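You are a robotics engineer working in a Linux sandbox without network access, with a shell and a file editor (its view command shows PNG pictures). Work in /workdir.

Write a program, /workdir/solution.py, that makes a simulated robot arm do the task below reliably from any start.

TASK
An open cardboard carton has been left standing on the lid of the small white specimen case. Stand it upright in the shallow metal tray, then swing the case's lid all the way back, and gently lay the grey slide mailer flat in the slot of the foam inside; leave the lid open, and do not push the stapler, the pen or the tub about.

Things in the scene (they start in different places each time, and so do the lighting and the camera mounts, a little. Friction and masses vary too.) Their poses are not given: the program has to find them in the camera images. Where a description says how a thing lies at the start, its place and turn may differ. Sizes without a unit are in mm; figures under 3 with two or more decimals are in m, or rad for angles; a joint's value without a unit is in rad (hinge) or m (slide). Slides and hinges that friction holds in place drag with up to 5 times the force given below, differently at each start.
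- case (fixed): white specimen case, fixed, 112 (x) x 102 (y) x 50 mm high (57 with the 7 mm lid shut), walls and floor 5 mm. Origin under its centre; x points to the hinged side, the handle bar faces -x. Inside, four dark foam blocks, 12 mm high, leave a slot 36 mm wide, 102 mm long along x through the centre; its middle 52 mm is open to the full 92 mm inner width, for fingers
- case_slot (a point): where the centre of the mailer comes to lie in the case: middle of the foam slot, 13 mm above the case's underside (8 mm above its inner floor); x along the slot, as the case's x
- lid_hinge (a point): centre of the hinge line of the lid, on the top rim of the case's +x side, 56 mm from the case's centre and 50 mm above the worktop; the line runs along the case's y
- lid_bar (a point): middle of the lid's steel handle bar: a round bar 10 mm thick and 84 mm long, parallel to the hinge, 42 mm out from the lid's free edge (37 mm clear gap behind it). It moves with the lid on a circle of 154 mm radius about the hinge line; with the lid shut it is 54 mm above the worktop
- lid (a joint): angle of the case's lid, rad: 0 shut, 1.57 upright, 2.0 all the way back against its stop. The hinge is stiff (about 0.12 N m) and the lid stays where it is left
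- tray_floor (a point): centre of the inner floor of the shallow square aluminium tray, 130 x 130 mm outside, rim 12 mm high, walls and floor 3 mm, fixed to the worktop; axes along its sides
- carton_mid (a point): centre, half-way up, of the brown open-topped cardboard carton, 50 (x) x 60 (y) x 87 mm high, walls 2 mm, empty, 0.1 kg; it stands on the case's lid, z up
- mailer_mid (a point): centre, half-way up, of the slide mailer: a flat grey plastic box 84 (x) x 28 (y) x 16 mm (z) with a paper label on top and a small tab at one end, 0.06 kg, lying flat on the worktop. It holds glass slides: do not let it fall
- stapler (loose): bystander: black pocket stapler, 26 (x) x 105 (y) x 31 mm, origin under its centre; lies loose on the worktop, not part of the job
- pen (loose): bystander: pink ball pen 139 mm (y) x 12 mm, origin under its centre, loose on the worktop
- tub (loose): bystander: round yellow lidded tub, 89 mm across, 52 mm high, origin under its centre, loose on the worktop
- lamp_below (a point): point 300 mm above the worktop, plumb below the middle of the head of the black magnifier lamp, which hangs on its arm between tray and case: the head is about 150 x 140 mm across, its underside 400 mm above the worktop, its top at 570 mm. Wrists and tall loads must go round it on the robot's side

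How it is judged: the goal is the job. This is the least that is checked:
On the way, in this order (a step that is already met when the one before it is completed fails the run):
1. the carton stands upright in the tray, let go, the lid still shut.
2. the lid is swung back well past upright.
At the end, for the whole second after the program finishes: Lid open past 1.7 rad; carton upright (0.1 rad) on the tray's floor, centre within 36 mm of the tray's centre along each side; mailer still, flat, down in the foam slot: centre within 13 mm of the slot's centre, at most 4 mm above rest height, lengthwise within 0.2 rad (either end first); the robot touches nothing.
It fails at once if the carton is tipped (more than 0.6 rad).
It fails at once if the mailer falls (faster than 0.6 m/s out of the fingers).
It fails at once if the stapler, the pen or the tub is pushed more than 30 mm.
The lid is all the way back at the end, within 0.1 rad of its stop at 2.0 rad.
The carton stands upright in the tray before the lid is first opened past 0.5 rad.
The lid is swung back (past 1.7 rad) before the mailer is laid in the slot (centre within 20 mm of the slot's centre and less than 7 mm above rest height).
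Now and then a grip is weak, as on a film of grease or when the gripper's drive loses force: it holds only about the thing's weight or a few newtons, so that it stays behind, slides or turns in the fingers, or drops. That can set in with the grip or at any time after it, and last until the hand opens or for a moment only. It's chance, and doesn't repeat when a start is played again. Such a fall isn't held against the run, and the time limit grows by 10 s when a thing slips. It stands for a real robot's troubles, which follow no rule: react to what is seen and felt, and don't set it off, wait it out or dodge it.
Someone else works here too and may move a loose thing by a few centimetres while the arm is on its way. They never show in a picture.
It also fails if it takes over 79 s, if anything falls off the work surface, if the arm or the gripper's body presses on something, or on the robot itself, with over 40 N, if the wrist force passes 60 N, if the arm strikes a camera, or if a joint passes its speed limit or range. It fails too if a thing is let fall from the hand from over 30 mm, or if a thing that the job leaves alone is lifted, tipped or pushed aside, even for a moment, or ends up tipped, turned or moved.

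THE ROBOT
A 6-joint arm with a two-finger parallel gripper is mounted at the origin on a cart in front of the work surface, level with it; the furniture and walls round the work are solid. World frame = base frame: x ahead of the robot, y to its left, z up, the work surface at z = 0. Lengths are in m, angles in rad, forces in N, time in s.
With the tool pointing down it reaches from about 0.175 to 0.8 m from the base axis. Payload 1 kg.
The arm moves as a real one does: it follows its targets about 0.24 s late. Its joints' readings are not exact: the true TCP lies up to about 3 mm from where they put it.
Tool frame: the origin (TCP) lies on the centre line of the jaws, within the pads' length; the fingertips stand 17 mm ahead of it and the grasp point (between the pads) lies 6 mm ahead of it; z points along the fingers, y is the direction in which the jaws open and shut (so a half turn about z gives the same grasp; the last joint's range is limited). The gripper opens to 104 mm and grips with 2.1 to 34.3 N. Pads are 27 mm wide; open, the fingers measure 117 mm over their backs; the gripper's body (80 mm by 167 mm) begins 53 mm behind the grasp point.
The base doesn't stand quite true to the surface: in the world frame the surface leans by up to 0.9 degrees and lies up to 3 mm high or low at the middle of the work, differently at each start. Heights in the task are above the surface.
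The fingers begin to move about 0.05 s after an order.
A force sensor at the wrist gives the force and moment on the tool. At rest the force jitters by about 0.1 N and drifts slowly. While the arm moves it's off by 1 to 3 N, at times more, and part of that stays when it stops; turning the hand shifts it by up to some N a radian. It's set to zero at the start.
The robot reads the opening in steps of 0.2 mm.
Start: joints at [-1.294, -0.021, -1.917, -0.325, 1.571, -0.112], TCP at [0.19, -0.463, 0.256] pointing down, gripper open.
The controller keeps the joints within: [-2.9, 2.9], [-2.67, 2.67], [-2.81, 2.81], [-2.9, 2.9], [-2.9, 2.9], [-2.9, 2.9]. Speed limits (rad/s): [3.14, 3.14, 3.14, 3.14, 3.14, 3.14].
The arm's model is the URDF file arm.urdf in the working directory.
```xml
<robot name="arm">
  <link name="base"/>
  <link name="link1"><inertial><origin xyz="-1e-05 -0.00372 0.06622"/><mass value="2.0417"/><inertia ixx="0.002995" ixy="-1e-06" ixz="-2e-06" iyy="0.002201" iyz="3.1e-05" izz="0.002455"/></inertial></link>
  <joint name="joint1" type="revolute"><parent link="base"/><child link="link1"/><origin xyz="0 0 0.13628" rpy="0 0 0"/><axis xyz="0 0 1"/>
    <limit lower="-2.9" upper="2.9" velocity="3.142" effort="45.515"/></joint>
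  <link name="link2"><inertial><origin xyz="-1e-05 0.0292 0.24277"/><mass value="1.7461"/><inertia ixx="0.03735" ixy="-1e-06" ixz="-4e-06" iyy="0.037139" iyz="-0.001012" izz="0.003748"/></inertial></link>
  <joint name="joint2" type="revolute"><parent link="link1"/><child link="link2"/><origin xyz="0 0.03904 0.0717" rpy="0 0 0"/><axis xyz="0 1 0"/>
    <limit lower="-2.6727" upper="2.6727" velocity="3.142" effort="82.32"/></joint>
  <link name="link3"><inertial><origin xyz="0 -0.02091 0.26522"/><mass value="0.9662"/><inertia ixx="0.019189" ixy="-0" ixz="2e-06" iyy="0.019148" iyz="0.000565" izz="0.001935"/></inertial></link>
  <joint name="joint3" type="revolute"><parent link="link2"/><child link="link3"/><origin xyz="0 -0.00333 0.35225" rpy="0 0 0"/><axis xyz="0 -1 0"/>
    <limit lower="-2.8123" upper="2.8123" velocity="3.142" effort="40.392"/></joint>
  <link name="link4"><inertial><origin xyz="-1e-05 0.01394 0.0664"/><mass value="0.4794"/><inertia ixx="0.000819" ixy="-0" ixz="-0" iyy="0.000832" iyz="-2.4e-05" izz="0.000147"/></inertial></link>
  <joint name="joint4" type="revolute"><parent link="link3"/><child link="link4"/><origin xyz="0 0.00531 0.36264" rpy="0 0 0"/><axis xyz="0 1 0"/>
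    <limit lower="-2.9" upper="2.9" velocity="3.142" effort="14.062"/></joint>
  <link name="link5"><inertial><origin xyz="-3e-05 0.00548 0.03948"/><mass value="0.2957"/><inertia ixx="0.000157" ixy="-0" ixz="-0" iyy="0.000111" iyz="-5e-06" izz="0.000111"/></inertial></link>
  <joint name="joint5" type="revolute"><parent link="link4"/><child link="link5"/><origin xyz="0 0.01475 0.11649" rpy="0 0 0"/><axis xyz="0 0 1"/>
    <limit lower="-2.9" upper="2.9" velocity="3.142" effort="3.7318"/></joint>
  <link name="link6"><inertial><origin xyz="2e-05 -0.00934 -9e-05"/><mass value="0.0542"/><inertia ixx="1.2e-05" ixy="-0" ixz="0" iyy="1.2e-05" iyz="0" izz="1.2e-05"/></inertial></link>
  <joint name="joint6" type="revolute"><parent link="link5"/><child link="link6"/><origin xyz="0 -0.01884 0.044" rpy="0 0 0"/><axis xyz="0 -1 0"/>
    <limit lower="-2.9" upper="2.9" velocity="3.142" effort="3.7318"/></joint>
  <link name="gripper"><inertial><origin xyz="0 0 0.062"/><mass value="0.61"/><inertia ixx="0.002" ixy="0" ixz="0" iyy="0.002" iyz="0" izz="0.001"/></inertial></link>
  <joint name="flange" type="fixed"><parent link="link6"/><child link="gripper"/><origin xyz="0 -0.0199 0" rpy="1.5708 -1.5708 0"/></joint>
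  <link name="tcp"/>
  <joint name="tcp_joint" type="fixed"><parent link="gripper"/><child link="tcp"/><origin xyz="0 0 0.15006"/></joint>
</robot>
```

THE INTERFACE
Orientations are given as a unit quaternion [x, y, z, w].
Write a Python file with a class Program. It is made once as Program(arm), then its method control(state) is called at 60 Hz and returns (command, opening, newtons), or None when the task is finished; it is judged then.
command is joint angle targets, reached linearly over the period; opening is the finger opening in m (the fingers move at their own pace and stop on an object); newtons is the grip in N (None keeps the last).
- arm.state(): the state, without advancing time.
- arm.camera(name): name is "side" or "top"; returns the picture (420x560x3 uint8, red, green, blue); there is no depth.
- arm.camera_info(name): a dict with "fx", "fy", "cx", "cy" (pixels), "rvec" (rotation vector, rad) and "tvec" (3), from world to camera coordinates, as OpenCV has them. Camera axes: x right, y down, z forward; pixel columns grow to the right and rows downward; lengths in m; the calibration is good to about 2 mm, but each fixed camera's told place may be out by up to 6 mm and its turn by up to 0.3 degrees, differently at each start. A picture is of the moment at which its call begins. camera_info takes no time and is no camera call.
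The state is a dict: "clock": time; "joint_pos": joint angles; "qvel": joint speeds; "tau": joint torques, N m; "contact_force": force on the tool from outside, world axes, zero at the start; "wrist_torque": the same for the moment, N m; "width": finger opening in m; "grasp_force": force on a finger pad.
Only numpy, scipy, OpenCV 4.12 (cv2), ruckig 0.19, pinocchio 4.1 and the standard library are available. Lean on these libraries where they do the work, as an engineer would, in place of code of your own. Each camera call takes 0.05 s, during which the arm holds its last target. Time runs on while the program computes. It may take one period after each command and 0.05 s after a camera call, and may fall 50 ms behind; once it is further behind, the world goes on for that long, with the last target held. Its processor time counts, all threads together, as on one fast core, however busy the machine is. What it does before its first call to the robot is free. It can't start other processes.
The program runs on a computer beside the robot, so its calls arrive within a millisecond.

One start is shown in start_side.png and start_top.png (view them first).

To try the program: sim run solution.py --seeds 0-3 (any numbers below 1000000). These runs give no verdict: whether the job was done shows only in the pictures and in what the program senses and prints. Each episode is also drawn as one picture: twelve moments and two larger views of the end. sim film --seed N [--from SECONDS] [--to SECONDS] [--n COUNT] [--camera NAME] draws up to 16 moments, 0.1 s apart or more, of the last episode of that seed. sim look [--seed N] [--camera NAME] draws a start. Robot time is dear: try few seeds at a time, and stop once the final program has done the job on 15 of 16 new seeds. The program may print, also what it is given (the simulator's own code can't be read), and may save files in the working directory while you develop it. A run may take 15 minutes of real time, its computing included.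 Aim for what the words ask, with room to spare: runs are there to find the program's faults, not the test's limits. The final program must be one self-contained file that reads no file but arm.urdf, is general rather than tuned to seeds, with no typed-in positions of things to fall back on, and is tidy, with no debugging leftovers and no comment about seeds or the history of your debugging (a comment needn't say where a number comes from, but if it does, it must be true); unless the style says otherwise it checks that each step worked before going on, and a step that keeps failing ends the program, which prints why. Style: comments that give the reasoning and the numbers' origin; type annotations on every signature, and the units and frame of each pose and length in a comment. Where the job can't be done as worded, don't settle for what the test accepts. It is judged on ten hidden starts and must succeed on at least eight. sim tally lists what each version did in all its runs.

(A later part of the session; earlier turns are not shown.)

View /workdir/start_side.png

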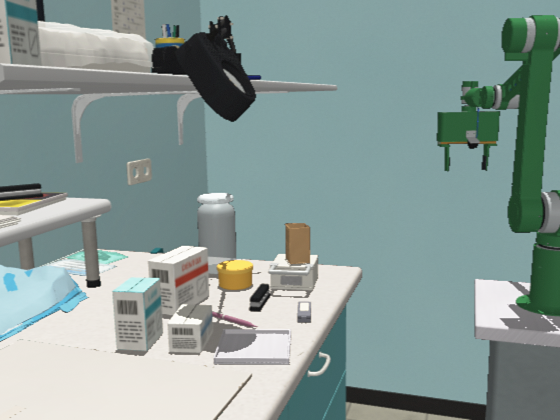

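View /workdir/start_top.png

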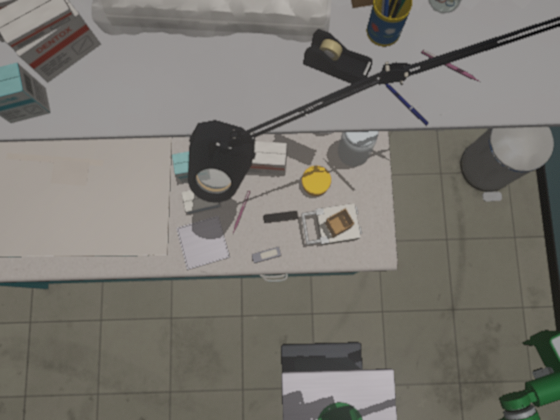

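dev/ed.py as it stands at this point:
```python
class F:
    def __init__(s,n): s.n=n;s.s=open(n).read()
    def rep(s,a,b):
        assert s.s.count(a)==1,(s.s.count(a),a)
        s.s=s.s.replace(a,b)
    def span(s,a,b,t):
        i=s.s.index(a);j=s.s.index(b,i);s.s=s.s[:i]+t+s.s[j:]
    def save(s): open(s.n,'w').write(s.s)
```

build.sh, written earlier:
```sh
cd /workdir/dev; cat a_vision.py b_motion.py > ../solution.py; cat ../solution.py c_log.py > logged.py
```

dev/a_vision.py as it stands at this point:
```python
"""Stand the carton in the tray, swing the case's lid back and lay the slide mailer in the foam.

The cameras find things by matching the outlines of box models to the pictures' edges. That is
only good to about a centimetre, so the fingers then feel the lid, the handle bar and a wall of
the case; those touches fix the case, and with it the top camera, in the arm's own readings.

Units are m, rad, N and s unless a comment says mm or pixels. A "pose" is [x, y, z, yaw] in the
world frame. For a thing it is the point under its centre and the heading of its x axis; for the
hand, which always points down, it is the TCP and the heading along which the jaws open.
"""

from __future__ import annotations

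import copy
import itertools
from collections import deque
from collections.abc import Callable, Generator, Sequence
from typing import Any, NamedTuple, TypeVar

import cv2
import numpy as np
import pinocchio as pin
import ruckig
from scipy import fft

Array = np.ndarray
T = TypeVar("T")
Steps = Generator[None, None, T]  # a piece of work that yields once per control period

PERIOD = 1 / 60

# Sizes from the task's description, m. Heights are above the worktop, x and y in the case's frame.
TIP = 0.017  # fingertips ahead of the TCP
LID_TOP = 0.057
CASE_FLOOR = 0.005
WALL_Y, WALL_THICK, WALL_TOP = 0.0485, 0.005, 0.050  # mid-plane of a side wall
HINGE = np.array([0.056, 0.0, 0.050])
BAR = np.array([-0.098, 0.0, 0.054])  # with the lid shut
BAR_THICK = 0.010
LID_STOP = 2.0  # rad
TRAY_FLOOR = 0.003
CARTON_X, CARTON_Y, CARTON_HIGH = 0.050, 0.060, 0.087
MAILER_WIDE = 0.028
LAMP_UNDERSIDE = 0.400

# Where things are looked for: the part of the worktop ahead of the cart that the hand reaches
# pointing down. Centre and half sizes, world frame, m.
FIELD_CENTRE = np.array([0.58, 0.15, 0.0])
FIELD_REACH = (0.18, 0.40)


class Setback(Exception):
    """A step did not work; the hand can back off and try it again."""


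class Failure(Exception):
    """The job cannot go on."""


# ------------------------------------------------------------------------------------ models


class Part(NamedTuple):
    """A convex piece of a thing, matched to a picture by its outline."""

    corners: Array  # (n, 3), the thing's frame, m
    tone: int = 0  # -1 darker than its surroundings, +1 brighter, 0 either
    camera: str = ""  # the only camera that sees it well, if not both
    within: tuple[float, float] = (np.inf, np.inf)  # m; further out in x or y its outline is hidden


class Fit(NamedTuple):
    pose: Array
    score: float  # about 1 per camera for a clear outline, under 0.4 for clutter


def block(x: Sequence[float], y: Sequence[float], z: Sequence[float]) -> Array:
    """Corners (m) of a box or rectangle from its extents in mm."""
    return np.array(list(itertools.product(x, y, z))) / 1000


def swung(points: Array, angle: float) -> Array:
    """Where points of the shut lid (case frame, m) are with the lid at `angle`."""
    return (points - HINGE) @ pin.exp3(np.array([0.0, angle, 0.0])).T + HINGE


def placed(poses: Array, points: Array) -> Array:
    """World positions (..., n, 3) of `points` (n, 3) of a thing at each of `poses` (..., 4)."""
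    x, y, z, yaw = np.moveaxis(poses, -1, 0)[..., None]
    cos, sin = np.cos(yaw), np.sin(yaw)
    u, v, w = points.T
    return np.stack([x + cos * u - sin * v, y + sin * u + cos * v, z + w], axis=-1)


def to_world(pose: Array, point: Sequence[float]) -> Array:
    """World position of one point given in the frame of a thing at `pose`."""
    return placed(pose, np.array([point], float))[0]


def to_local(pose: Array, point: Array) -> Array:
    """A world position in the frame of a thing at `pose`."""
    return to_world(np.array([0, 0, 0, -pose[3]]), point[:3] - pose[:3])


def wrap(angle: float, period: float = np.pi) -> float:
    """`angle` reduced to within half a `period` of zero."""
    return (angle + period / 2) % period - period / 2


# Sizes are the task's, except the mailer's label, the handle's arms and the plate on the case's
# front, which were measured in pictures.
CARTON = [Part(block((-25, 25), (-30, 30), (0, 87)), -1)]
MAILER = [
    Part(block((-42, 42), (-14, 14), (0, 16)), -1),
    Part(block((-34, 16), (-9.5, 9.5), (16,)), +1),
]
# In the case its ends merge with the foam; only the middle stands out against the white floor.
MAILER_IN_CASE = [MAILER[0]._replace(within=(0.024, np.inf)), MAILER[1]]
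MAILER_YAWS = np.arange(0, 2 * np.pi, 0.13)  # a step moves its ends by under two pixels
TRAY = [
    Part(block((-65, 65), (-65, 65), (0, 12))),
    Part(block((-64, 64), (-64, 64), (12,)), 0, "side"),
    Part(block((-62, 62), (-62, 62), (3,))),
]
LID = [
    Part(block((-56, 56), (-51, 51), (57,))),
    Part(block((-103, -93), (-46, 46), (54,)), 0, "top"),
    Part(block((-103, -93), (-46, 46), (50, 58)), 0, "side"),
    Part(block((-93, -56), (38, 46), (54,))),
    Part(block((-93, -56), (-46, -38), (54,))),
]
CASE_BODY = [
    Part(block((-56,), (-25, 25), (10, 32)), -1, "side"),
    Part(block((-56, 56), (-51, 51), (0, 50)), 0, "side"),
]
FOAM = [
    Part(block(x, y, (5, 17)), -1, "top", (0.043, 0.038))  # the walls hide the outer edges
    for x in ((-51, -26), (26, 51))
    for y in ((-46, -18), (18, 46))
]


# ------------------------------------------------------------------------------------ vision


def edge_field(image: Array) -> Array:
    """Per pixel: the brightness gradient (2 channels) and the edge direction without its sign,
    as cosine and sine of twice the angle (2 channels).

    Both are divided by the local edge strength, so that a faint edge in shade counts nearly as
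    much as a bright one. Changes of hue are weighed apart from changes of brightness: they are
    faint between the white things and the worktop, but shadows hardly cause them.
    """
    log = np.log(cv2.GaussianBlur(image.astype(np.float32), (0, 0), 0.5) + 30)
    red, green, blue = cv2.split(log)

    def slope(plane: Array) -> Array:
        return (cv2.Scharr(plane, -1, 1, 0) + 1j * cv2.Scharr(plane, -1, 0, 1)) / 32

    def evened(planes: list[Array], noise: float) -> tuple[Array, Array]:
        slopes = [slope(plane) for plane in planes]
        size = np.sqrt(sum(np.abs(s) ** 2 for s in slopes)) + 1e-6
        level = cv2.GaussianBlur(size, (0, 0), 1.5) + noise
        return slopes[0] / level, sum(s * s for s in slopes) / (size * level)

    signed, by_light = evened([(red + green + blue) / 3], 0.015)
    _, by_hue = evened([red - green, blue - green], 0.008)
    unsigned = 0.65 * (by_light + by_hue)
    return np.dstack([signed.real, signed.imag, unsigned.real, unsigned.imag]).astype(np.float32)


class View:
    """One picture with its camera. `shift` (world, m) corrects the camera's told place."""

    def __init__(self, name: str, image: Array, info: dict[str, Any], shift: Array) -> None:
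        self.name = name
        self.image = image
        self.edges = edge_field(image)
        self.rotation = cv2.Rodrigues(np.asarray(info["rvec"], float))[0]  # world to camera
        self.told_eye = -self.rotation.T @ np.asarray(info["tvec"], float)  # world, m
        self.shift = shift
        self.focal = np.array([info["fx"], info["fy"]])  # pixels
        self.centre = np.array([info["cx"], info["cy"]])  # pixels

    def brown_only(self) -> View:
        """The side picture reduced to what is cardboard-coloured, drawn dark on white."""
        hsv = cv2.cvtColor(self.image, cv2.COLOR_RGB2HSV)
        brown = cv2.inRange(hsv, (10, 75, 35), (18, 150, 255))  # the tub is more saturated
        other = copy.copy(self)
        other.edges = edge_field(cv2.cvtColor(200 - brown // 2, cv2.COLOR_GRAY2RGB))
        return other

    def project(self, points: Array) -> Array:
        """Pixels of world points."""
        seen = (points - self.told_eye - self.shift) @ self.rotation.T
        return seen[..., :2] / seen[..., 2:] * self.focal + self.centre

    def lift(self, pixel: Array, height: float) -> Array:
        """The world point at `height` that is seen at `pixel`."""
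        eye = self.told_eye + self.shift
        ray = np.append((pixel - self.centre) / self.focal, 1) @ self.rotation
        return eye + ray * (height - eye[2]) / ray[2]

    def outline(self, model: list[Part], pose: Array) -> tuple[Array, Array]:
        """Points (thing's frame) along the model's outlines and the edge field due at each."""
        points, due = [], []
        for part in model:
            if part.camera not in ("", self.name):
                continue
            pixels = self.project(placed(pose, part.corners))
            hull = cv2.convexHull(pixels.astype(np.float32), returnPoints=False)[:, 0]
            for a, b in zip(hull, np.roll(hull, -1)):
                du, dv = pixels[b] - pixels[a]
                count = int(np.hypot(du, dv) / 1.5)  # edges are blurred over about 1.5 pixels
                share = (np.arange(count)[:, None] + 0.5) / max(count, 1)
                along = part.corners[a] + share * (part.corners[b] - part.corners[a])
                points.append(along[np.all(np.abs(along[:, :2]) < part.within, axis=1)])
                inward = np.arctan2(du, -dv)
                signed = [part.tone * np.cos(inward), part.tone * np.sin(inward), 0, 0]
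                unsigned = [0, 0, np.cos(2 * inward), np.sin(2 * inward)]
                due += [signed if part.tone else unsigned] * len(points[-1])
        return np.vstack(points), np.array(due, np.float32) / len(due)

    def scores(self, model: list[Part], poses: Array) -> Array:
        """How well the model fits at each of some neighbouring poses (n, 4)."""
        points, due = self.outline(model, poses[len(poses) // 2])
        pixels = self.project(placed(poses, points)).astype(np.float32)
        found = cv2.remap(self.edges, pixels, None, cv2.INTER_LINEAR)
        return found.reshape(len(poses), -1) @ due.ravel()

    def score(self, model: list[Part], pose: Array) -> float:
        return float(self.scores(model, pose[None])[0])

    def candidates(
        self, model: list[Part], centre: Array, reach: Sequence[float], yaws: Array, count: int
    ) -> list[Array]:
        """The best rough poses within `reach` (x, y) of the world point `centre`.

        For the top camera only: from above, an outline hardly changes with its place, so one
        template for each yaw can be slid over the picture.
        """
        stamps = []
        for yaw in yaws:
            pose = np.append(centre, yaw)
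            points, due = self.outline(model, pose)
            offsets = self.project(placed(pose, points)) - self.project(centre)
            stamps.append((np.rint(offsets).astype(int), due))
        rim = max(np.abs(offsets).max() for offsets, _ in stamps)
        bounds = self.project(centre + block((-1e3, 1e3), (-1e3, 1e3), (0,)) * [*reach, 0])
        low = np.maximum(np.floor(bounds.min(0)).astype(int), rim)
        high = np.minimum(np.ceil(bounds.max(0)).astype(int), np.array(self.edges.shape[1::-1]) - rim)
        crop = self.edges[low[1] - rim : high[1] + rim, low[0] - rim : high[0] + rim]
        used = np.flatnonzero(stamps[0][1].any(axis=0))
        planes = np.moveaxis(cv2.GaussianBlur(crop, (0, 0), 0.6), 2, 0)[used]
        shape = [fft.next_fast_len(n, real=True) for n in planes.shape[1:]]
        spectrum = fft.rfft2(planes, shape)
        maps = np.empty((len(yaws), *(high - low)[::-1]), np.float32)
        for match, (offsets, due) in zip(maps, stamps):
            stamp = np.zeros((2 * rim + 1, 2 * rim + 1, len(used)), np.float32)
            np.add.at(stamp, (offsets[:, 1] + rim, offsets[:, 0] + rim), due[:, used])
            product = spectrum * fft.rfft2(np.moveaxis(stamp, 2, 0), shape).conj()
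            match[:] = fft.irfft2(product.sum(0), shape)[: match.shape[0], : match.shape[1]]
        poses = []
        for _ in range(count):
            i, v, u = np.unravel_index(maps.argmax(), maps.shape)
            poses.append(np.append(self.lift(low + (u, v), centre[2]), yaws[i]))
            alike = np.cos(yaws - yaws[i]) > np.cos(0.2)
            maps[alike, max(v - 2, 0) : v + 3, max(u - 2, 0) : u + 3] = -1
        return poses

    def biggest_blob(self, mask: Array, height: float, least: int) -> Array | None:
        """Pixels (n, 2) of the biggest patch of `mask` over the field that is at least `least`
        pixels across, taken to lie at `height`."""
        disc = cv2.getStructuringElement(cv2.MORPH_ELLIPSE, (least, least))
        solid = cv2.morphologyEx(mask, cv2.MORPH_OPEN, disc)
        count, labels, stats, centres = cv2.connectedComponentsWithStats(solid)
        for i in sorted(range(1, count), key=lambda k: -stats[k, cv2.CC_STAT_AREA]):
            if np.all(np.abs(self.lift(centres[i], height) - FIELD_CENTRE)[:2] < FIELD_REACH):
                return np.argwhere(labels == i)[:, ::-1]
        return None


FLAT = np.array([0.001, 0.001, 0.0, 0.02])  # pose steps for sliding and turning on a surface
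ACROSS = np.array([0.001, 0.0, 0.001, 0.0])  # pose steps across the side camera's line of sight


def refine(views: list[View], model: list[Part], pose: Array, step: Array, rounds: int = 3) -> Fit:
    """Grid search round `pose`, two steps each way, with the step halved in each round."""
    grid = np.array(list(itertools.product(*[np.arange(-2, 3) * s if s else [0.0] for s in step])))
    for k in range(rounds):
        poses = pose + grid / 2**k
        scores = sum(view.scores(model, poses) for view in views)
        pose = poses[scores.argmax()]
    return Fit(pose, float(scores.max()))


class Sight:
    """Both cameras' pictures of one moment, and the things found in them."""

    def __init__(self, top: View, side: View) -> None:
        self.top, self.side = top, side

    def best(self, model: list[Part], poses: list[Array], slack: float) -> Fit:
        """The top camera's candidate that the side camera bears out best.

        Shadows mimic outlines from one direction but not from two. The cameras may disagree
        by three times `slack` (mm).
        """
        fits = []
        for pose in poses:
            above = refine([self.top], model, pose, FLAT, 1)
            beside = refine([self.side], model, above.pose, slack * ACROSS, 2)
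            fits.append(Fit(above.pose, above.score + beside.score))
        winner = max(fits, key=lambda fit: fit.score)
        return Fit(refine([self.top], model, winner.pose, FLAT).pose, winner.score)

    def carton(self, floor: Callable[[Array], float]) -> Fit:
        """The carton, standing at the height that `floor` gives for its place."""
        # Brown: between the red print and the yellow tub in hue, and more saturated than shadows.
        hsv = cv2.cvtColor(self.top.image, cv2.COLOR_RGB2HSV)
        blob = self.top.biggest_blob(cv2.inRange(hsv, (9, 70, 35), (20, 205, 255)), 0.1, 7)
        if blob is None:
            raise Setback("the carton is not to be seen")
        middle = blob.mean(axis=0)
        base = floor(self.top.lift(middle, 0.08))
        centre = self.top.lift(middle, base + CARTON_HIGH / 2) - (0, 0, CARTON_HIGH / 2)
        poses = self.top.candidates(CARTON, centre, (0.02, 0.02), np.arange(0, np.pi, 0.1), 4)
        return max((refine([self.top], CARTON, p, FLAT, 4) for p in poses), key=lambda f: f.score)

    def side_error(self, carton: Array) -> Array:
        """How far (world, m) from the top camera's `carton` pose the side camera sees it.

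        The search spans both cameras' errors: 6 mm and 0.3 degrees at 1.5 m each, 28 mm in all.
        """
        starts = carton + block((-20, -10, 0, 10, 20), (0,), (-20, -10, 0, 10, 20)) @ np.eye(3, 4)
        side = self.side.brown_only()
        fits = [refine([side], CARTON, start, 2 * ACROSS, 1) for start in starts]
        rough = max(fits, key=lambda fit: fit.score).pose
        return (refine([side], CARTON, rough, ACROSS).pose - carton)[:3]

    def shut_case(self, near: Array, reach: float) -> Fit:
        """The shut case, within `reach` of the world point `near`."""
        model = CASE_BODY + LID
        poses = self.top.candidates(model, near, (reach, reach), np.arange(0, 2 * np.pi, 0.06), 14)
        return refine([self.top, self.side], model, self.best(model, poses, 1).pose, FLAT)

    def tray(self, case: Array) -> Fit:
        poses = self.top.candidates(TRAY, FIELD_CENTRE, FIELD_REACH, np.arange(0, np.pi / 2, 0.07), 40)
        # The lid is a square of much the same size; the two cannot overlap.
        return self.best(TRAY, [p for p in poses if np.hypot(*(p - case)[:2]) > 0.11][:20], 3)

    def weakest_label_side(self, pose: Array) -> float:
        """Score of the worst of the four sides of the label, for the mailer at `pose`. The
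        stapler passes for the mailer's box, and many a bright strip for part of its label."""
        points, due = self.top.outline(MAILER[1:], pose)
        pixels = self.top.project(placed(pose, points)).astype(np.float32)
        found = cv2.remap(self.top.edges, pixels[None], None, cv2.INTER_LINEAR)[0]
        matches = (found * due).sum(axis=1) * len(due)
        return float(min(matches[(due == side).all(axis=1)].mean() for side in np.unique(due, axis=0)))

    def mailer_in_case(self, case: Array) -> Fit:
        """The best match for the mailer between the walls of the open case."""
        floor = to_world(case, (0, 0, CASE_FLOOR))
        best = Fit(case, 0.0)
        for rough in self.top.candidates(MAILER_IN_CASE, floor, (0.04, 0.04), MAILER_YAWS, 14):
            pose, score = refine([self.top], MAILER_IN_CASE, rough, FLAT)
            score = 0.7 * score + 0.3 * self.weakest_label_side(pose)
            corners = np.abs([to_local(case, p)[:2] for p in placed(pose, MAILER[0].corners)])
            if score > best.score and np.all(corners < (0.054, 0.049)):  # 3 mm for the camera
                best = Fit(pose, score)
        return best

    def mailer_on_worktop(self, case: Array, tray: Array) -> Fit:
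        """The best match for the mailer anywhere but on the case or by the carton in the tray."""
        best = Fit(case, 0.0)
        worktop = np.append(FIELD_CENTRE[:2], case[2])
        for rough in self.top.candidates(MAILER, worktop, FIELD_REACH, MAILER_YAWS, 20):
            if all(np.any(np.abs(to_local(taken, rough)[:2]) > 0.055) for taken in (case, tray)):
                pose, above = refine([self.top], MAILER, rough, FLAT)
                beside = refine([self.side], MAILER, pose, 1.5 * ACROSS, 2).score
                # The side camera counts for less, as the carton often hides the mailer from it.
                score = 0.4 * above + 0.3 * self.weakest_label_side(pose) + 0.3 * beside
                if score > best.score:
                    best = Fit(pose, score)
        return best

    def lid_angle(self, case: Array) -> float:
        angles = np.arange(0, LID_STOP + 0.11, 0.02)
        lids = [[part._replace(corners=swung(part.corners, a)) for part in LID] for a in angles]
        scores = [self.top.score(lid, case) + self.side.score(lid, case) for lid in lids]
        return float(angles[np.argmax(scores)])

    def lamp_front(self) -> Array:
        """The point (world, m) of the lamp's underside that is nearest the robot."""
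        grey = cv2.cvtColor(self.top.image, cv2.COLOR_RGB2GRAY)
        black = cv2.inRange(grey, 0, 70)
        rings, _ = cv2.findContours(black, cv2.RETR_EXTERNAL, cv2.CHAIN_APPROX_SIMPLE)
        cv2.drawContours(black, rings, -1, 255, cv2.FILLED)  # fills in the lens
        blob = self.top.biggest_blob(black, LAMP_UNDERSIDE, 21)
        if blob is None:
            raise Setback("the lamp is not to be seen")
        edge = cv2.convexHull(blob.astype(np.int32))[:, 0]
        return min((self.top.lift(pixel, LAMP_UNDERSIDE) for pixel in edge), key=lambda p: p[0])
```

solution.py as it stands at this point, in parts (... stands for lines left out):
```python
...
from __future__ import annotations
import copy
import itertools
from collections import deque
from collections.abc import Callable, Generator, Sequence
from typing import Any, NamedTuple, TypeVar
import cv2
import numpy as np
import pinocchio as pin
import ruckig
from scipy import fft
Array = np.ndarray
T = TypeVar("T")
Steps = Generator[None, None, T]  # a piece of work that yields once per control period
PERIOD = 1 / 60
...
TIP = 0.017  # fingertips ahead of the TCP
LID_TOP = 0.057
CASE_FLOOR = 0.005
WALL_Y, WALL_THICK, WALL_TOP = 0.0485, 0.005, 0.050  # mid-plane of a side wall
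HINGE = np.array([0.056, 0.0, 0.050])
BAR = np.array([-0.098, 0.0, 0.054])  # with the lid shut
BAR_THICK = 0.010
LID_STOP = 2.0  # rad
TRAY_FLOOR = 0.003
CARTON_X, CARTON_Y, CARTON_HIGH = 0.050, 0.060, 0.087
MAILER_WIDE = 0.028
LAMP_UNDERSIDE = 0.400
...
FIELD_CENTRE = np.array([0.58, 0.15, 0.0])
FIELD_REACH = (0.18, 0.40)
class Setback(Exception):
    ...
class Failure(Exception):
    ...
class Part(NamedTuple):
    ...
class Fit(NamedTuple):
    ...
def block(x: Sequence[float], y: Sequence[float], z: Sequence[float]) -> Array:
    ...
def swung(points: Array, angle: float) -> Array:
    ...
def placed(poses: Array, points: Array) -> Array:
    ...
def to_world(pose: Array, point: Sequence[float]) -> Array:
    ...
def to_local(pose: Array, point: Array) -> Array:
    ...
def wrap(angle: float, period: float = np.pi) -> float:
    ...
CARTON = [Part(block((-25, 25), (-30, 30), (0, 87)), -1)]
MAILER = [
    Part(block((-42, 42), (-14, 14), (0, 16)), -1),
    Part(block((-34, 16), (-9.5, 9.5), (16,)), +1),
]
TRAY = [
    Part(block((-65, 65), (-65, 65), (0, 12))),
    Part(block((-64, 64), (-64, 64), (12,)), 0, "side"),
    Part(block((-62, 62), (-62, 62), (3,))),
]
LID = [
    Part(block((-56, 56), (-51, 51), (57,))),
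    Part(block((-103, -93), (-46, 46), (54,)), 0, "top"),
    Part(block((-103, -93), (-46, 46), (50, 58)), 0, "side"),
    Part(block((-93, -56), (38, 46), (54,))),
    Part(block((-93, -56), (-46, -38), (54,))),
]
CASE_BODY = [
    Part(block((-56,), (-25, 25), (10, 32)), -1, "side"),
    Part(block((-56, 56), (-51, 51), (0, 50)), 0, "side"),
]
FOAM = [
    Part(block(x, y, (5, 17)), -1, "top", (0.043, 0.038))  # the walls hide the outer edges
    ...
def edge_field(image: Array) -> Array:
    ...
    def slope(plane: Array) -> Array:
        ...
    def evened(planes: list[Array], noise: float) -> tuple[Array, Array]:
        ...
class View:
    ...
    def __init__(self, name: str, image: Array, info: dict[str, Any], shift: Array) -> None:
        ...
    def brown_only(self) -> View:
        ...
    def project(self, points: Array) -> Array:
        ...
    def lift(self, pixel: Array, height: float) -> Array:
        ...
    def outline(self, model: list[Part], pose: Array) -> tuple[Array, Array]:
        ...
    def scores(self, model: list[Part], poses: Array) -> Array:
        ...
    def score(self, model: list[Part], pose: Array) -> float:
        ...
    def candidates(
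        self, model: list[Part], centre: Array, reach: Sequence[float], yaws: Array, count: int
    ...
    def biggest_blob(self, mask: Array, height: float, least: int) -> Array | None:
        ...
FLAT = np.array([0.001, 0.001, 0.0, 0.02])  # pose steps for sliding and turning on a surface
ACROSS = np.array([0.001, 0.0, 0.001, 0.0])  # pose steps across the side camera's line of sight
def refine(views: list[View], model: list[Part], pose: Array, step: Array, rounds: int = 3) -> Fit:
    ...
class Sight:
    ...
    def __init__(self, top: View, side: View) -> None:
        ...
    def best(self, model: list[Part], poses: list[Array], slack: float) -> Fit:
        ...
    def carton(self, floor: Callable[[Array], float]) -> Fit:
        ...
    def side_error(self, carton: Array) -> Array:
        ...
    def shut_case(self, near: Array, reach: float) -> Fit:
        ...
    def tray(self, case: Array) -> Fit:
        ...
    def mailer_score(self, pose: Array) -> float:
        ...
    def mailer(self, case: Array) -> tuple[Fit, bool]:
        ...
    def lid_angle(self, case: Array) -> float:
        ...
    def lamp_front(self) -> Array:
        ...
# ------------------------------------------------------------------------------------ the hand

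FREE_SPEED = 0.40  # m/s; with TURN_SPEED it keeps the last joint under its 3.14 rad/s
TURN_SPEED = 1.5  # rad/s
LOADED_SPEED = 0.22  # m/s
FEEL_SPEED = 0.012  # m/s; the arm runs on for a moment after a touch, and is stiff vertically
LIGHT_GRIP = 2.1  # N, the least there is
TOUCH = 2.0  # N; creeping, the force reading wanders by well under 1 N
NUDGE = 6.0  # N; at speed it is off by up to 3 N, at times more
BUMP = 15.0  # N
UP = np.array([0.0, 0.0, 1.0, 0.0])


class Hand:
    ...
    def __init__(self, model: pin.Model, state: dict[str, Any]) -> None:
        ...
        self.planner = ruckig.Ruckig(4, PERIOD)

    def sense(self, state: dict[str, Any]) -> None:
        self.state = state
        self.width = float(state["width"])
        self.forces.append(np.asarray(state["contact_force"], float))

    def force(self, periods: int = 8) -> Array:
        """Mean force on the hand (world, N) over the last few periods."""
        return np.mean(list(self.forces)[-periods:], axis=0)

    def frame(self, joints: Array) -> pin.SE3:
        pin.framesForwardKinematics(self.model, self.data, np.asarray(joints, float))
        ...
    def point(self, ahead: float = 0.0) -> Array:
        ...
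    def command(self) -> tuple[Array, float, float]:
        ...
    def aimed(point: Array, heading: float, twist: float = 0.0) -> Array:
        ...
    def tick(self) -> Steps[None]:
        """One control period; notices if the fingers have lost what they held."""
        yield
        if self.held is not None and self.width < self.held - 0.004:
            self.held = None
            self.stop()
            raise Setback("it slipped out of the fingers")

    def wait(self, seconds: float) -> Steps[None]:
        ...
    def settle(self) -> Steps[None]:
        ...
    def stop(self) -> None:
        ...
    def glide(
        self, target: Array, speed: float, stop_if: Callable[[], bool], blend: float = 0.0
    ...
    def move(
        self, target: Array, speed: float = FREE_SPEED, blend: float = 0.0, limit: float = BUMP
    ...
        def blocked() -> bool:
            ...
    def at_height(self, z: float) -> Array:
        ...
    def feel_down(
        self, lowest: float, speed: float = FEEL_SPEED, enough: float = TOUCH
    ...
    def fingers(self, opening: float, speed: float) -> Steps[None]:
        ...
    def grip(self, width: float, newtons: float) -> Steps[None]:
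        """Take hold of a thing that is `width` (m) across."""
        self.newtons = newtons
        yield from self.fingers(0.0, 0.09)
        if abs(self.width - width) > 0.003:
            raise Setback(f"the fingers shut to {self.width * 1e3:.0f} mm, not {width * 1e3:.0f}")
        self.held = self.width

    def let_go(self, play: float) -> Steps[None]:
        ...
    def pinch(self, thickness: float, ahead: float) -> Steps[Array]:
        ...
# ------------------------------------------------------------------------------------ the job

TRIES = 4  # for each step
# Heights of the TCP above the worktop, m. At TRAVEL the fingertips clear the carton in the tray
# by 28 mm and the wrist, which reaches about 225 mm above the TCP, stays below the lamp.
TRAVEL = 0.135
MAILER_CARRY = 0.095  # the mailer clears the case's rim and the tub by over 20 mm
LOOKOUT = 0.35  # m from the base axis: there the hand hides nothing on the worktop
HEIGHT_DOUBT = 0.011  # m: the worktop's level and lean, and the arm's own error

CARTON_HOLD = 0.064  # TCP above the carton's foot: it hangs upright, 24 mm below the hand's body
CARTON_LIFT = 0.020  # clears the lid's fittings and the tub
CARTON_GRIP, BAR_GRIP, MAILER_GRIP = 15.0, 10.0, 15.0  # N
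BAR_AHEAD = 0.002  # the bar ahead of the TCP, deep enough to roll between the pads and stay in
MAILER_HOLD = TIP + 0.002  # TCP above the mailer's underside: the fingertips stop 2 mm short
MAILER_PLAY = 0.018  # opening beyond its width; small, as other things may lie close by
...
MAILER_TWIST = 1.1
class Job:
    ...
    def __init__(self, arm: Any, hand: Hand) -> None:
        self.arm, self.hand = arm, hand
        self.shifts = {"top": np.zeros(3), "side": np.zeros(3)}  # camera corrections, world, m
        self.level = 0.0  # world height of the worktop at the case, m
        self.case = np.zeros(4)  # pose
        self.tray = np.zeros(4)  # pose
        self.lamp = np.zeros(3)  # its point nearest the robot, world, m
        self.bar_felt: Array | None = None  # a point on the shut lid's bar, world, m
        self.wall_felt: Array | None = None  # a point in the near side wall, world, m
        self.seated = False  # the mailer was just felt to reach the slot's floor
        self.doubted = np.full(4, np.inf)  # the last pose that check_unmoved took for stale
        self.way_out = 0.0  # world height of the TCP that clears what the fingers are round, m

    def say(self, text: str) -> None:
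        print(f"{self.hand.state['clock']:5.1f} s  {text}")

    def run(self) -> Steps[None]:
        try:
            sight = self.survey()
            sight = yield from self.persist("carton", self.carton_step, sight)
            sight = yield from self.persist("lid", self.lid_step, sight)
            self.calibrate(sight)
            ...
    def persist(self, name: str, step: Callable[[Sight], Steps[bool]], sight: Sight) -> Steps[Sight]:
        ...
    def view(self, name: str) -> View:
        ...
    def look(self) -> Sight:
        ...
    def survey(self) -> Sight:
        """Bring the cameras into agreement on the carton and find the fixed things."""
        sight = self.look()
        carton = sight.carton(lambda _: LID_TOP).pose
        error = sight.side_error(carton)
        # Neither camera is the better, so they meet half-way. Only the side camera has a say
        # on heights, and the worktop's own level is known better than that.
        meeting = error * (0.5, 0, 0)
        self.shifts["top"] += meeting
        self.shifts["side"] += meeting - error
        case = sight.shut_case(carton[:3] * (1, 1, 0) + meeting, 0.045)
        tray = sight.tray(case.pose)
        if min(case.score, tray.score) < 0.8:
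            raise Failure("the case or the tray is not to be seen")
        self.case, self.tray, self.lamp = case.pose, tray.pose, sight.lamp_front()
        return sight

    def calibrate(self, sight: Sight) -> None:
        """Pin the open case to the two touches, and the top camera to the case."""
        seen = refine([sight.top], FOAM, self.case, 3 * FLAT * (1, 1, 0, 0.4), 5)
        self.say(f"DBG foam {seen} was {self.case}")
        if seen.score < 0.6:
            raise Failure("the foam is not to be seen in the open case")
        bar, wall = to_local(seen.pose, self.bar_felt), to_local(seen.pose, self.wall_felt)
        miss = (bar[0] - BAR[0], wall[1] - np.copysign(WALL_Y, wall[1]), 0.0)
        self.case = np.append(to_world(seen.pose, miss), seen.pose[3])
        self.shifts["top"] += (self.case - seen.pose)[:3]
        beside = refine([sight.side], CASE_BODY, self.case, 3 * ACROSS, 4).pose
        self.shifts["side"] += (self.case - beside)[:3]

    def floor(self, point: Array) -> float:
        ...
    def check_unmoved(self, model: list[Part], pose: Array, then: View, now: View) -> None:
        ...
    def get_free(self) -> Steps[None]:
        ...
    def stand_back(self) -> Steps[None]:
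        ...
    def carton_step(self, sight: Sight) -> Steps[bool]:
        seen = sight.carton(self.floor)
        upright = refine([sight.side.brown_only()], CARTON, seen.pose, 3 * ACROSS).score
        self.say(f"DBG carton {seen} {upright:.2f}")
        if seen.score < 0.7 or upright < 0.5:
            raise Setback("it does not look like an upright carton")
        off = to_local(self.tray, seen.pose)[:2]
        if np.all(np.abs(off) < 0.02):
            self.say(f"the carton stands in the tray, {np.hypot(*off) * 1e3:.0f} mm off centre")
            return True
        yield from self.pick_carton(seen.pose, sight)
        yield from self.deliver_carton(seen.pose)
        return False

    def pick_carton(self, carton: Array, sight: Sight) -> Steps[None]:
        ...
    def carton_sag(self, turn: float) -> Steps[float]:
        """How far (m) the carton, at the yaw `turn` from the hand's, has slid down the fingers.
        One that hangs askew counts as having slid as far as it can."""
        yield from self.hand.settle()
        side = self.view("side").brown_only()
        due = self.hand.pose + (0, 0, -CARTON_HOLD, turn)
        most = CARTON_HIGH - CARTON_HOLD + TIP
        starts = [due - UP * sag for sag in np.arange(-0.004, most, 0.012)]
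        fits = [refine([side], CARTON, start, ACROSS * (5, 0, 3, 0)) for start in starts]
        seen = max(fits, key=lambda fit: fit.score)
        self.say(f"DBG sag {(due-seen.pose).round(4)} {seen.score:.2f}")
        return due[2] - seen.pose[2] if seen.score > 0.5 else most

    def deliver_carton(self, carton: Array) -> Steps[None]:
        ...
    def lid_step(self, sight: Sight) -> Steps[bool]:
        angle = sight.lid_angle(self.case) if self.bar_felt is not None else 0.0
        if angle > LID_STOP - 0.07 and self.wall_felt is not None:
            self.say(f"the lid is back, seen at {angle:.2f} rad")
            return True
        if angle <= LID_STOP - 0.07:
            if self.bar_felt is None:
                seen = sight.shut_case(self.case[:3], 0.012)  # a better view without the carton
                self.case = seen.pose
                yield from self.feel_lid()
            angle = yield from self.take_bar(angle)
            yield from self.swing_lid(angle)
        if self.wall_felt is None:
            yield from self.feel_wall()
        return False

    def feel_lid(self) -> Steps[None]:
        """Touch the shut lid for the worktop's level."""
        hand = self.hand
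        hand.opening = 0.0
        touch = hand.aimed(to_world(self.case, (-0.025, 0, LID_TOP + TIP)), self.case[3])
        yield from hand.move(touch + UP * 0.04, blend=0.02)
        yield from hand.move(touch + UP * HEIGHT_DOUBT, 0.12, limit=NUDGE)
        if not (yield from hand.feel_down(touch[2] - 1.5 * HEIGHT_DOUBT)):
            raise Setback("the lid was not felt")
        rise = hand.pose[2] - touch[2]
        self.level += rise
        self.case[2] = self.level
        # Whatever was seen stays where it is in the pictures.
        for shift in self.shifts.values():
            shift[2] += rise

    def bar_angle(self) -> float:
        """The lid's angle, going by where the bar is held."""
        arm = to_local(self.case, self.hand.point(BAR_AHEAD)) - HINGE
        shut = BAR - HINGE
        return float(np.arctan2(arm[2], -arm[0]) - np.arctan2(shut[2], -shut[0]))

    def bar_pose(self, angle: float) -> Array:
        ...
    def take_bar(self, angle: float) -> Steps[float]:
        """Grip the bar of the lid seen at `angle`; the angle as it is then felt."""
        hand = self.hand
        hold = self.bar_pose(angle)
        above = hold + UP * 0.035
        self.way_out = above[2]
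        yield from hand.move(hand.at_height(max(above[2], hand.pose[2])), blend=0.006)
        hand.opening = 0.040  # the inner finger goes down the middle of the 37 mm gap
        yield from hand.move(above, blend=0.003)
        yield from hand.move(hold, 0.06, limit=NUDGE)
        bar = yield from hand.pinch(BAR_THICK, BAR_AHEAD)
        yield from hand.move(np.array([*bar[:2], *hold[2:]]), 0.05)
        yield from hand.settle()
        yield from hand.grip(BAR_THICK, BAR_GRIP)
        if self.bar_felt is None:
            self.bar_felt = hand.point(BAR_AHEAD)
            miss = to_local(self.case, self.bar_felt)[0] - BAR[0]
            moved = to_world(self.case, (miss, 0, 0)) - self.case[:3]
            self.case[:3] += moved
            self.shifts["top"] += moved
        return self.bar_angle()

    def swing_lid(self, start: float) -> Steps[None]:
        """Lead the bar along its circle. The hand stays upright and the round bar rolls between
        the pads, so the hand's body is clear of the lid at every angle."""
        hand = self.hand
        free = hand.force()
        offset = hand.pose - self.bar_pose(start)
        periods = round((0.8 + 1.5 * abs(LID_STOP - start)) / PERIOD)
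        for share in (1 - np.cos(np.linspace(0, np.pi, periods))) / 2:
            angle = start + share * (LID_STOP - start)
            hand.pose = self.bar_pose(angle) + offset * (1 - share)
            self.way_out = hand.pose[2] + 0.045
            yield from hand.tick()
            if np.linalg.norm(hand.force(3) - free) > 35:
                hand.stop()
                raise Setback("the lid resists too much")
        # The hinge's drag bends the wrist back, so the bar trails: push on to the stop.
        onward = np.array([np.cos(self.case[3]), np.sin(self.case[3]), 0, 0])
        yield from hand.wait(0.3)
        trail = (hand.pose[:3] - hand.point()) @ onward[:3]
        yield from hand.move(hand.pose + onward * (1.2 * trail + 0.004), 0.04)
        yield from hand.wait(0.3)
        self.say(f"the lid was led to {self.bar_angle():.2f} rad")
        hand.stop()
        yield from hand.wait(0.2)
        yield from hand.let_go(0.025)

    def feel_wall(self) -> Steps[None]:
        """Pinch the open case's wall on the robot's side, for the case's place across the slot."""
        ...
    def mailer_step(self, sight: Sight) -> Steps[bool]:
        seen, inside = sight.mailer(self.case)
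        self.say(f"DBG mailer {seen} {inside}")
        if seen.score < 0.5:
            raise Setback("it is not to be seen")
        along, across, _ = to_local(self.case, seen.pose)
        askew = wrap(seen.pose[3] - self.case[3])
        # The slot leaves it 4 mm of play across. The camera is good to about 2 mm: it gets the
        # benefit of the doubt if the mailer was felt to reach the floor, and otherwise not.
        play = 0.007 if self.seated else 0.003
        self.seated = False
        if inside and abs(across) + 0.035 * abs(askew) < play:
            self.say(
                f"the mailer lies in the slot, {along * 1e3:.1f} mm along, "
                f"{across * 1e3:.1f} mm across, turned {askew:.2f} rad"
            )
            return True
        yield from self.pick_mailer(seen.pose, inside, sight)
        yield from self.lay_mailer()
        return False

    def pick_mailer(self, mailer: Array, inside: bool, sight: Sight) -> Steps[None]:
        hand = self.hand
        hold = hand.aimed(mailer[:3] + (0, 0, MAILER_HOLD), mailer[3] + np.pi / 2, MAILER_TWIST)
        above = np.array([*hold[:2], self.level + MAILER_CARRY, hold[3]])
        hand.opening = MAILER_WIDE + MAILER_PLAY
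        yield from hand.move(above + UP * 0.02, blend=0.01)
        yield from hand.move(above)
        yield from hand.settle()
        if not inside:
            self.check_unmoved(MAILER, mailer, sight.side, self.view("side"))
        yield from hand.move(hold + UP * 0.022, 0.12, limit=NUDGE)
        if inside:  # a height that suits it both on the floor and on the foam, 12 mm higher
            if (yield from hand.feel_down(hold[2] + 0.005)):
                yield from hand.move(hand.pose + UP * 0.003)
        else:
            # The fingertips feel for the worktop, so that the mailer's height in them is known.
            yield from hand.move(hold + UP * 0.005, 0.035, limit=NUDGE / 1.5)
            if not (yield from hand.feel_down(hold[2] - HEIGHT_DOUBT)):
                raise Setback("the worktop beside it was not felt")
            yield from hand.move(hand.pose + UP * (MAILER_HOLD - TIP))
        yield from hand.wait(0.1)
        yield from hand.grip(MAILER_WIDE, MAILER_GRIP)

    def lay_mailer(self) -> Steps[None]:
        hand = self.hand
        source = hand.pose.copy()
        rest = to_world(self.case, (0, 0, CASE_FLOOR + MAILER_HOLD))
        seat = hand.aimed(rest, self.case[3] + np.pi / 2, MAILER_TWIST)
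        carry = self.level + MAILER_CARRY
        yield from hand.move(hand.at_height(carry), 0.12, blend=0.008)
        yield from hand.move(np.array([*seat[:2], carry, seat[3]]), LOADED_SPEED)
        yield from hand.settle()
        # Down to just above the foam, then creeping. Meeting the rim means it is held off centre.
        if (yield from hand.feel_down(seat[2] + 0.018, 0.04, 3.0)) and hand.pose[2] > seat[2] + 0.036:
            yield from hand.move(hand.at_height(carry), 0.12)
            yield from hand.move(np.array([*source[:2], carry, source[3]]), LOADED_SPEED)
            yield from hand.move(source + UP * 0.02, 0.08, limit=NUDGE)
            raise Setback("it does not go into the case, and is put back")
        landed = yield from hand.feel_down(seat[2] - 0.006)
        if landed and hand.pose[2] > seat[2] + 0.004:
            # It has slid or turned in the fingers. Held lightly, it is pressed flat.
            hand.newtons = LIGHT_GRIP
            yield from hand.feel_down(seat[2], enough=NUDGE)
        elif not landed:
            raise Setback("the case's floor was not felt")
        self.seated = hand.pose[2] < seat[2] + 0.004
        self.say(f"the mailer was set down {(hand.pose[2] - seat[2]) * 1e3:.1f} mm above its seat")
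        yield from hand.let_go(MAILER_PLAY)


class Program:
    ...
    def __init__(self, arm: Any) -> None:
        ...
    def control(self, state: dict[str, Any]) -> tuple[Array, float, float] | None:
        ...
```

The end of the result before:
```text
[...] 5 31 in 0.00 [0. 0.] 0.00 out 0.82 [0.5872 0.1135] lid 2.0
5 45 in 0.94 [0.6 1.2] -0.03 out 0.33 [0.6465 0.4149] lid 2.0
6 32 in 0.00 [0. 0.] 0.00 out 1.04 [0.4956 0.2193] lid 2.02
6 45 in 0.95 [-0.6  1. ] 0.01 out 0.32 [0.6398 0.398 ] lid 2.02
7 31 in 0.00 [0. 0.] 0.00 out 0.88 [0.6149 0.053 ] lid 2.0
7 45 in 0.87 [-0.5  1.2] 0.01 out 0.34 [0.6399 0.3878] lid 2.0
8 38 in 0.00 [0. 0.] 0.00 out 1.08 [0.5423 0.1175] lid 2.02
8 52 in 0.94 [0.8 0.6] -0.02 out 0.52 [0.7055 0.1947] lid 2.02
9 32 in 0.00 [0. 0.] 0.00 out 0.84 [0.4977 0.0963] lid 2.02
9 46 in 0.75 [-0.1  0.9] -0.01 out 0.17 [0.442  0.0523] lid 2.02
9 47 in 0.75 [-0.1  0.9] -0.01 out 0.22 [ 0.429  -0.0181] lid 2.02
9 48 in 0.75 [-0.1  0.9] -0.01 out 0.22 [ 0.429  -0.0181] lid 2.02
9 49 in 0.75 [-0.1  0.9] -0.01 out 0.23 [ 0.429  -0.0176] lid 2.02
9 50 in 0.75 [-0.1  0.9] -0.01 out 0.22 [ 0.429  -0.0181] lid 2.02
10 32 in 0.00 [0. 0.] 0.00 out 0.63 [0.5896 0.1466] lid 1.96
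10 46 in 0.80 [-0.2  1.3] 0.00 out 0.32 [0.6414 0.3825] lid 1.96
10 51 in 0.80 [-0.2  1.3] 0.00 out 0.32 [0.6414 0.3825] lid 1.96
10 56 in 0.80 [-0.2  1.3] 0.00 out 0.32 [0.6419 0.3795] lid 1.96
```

```bash
cd /workdir/dev; python3 - <<'E'
from ed import F
import re
f=F('a_vision.py')
f.rep('''    def mailer_on_worktop(self, case: Array, tray: Array) -> Fit:
        """The best match for the mailer anywhere but on the case or by the carton in the tray."""''','''    def mailer_on_worktop(self, case: Array, tray: Array, yaw: float | None = None) -> Fit:
        """The best match for the mailer anywhere but on the case or by the carton in the tray.

        A shadow beyond the label can make it look turned end for end; the `yaw` at which it was
        seen earlier settles such close calls.
        """''')
f.rep('''                if score > best.score:
''','''                if yaw is not None and np.cos(pose[3] - yaw) > 0.9:
                    score += 0.06
                if score > best.score:
''')
f.save()
f=F('b_motion.py')
f.s=re.sub(r' *self\.say\(f"DBG.*\n','',f.s)
f.rep('''        """One control period; notices if the fingers have lost what they held."""
        yield
        if self.held is not None and self.width < self.held - 0.004:
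            self.held = None
            self.stop()
            raise Setback("it slipped out of the fingers")
''','''        """One control period; notices if the grip fades or the fingers lose what they held."""
        yield
        if self.held is None:
            return
        if self.width < self.held - 0.004:
            self.held = None
            self.stop()
            raise Setback("it slipped out of the fingers")
        if LIGHT_GRIP < self.newtons < FIRM_GRIP and self.state["grasp_force"] < 0.8 * self.newtons:
            self.say("the grip is fading; squeezing harder")
            self.newtons = FIRM_GRIP
''')
f.rep('''TOUCH = 2.0''','''FIRM_GRIP = 25.0  # N, only for a grip that fades
TOUCH = 2.0''')
f.span("    def say(self","    def run(",'''    @property
    def level(self) -> float:
        """World height of the worktop at the case, m."""
        return float(self.case[2])

''')
f.rep('''    def force(self''','''    def say(self, text: str) -> None:
        print(f"{self.state['clock']:5.1f} s  {text}")

    def force(self''')
f.rep('''        self.arm, self.hand = arm, hand
''','''        self.arm, self.hand, self.say = arm, hand, hand.say
''')
f.rep('''        self.level = 0.0  # world height of the worktop at the case, m
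''','')
f.rep('''        self.seated = False  # the''','''        self.lid_felt = 0.0  # the angle at which the hand last let go of the lid, rad
        self.mailer_yaw: float | None = None  # as first seen, until the hand has moved it, rad
        self.seated = False  # the''')
f.rep("if abs(self.width - width) > 0.003:","if not -0.0013 < self.width - width < 0.003:  # the stapler is 2 mm narrower than the mailer")
f.rep('''sight.lamp_front()
''','''sight.lamp_front()
        self.mailer_yaw = sight.mailer_on_worktop(self.case, self.tray).pose[3]
''')
f.rep('''    def calibrate(self''','''    def correct(self, miss: Array) -> None:
        """A touch has found the case `miss` (world, m) from where the top camera put it; the
        same goes for all else that camera sees."""
        self.case[:3] += miss
        self.tray[:3] += miss
        self.shifts["top"] += miss

    def calibrate(self''')
f.rep('''        self.case = np.append(to_world(seen.pose, miss), seen.pose[3])
        self.shifts["top"] += (self.case - seen.pose)[:3]
''','''        self.case = seen.pose
        self.correct(to_world(self.case, miss) - self.case[:3])
''')
f.span("        rise = hand.pose[2] - touch[2]","    def bar_angle",'''        rise = (hand.pose - touch)[:3] * (0, 0, 1)
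        self.correct(rise)
        self.shifts["side"] += rise

''')
f.span("            moved = to_world","        return self.bar_angle()",'''            self.correct(to_world(self.case, (miss, 0, 0)) - self.case[:3])
''')
f.span("        angle = sight.lid_angle(self.case) if","    def feel_lid",'''        angle = sight.lid_angle(self.case) if self.bar_felt is not None else 0.0
        # The hand knows the angle to 0.02 rad, the cameras only well enough to confirm it.
        back = self.lid_felt > LID_STOP - 0.05 and angle > LID_STOP - 0.15
        if back and self.wall_felt is not None:
            self.say(f"the lid is back: felt at {self.lid_felt:.2f} rad, seen at {angle:.2f}")
            return True
        if not back:
            if self.bar_felt is None:
                self.case = sight.shut_case(self.case[:3], 0.012).pose  # now clear of the carton
                yield from self.feel_lid()
            angle = yield from self.take_bar(min(angle, LID_STOP))
            yield from self.swing_lid(angle)
        if self.wall_felt is None:
            yield from self.feel_wall()
        return False

''')
f.rep('''        self.say(f"the lid was led to {self.bar_angle():.2f} rad")
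''','''        self.lid_felt = self.bar_angle()
''')
f.rep('''        yield from hand.let_go(0.025)
''','''        yield from hand.let_go(0.025)
        if self.lid_felt <= LID_STOP - 0.05:
            raise Setback(f"it stopped at {self.lid_felt:.2f} rad")
''')
f.span("        seen, inside = sight.mailer(self.case)","        along, across",'''        in_case = sight.mailer_in_case(self.case)
        outside = sight.mailer_on_worktop(self.case, self.tray, self.mailer_yaw)
        inside = in_case.score > outside.score
        seen = in_case if inside else outside
        if seen.score < 0.5:
            raise Setback("it is not to be seen lying flat")
''')
f.rep("0.007 if self.seated else 0.003","0.007 if self.seated else 0.0035")
f.rep('''        yield from hand.grip(MAILER_WIDE''','''        self.mailer_yaw = None
        yield from hand.grip(MAILER_WIDE''')
f.span("        landed = yield from","        yield from hand.let_go(MAILER_PLAY)",'''        if not (yield from hand.feel_down(seat[2] - 0.006)):
            raise Setback("the case's floor was not felt")
        early = hand.pose[2] - seat[2]
        self.seated = early < 0.004
        if not self.seated:
            # It has slid or turned in the fingers, or met the foam. Held lightly it can be
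            # pressed flat, and the next look tells which it was.
            self.say(f"the mailer touched down {early * 1e3:.0f} mm early")
            hand.newtons = LIGHT_GRIP
            yield from hand.feel_down(seat[2], enough=NUDGE)
''')
f.rep("upright < 0.5","upright < 0.85")
f.rep("seen.score > 0.5 else most","seen.score > 0.8 else most")
f.rep("LOOKOUT = 0.35","LOOKOUT = 0.33")
f.save()
E
sh build.sh
cat > d_inject.py <<'E'

_Q=Program
class Program(_Q):
    """test wrapper: briefly forces the fingers open so that the held thing is lost"""
    done=None
    def control(s,st):
        r=super().control(st)
        if r is None: return None
        if s.done is None: s.done={}
        h=s.hand;p=h.point();t=st['clock']
        if h.held is not None:
            k='lid' if h.held<.015 else 'mailer' if h.held<.035 else 'carton'
            if k in PLAN and k not in s.done and PLAN[k](s.job,p): s.done[k]=(t,h.held);print(f'{t:.1f} INJECT',k,p.round(3))
        for k,(t0,w) in s.done.items():
            if k=='lid' and t-t0<.9: r=(r[0],.05,r[2])
            elif t-t0<.3: r=(r[0],w+.004,r[2])
        return r
E
mk(){ (cat logged.py d_inject.py; echo "PLAN=$2") > $1; }
mk inj1.py "dict(lid=lambda j,p:p[2]>.11, mailer=lambda j,p:np.hypot(*(p-j.case[:3])[:2])<.005 and p[2]<j.level+.045)"
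mk inj2.py "dict(carton=lambda j,p:p[1]>.2, mailer=lambda j,p:p[2]>j.level+.04)"
cd ..; sim run dev/inj1.py --seeds 11-12; sim run dev/inj2.py --seeds 13-14
```

```text
seed 11: ran (68.03 s, 2.08 s of it while the program computed)
  peaks (forces smoothed over 0.04 s; joint_speed as a share of its limit): {'wrist_N': 17.47, 'joint_speed': 0.51}
  printed:
     14.2 s  the carton stands in the tray, 4 mm off centre
    22.7 INJECT lid [0.605 0.034 0.111]
     22.7 s  the grip is fading; squeezing harder
     23.9 s  lid: it slipped out of the fingers
     41.0 s  the lid is back: felt at 1.99 rad, seen at 2.00
    50.8 INJECT mailer [ 0.62  -0.051  0.042]
     50.8 s  the grip is fading; squeezing harder
     51.2 s  mailer: it slipped out of the fingers
     63.4 s  the mailer touched down 5 mm early
     66.2 s  the mailer lies in the slot, 0.5 mm along, 0.1 mm across, turned 0.01 rad
     66.2 s  the lid is back: felt at 1.99 rad, seen at 2.00
     66.2 s  the carton stands in the tray, 4 mm off centre
     66.2 s  done: carton in the tray, lid back, mailer in its slot
    log 12 shifts {'top': [7.3, 3.0, -3.0], 'side': [-12.2, 0.0, -3.9]} case [ 6.200e-01 -5.100e-02 -3.000e-03  4.935e+00]
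seed 12: ran (54.4 s, 1.73 s of it while the program computed)
  peaks (forces smoothed over 0.04 s; joint_speed as a share of its limit): {'wrist_N': 15.59, 'joint_speed': 0.53}
  printed:
     14.4 s  the carton stands in the tray, 4 mm off centre
    22.5 INJECT lid [0.608 0.042 0.111]
     22.5 s  the grip is fading; squeezing harder
     23.6 s  lid: it slipped out of the fingers
     40.7 s  the lid is back: felt at 1.99 rad, seen at 1.96
     46.1 s  the grip is fading; squeezing harder
    50.0 INJECT mailer [ 0.594 -0.045  0.046]
     50.4 s  mailer: it slipped out of the fingers
     52.6 s  the mailer lies in the slot, -2.2 mm along, 2.2 mm across, turned -0.01 rad
     52.6 s  the lid is back: felt at 1.99 rad, seen at 2.00
     52.6 s  the carton stands in the tray, 4 mm off centre
     52.6 s  done: carton in the tray, lid back, mailer in its slot
    log 11 shifts {'top': [-1.3, -2.0, 1.2], 'side': [-7.5, 0.0, -1.5]} case [ 5.940e-01 -4.500e-02  1.000e-03  4.574e+00]
seed 11 drawn, picture: /workdir/pics/film_46_11.png
seed 12 drawn, picture: /workdir/pics/film_46_12.png
2 run
seed 13: ran (12.76 s, 0.61 s of it while the program computed)
  peaks (forces smoothed over 0.04 s; joint_speed as a share of its limit): {'wrist_N': 2.24, 'joint_speed': 0.46}; upsets: ['mailer was moved 32 mm at 2.2 s']
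  printed:
    7.1 INJECT carton [0.516 0.203 0.142]
      7.1 s  the grip is fading; squeezing harder
      7.5 s  carton: it slipped out of the fingers
      9.4 s  carton: it does not look like an upright carton
     10.1 s  carton: it does not look like an upright carton
     10.7 s  carton: it does not look like an upright carton
     11.0 s  carton: it does not look like an upright carton
     11.4 s  giving up: the carton step keeps failing
    log 13 shifts {'top': [-3.4, 0.0, 0.0], 'side': [3.4, 0.0, -2.0]} case [0.558 0.06  0.    4.935]
seed 14: ran (65.17 s, 1.85 s of it while the program computed)
  peaks (forces smoothed over 0.04 s; joint_speed as a share of its limit): {'wrist_N': 15.86, 'joint_speed': 0.53}
  printed:
    7.6 INJECT carton [0.52  0.201 0.142]
      7.7 s  the grip is fading; squeezing harder
      8.1 s  carton: it slipped out of the fingers
     22.3 s  the carton stands in the tray, 9 mm off centre
     40.9 s  the lid is back: felt at 2.00 rad, seen at 2.00
    47.1 INJECT mailer [0.473 0.209 0.04 ]
     47.1 s  the grip is fading; squeezing harder
     47.5 s  mailer: it slipped out of the fingers
     63.4 s  the mailer lies in the slot, 0.4 mm along, -0.2 mm across, turned 0.03 rad
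     63.4 s  the lid is back: felt at 2.00 rad, seen at 2.00
     63.4 s  the carton stands in the tray, 9 mm off centre
     63.4 s  done: carton in the tray, lid back, mailer in its slot
    log 14 shifts {'top': [-0.9, -3.8, -0.6], 'side': [-7.5, 0.0, 0.5]} case [ 5.850e-01 -2.000e-02 -1.000e-03  4.746e+00]
seed 13 drawn, picture: /workdir/pics/film_48_13.png
seed 14 drawn, picture: /workdir/pics/film_48_14.png
2 run
```

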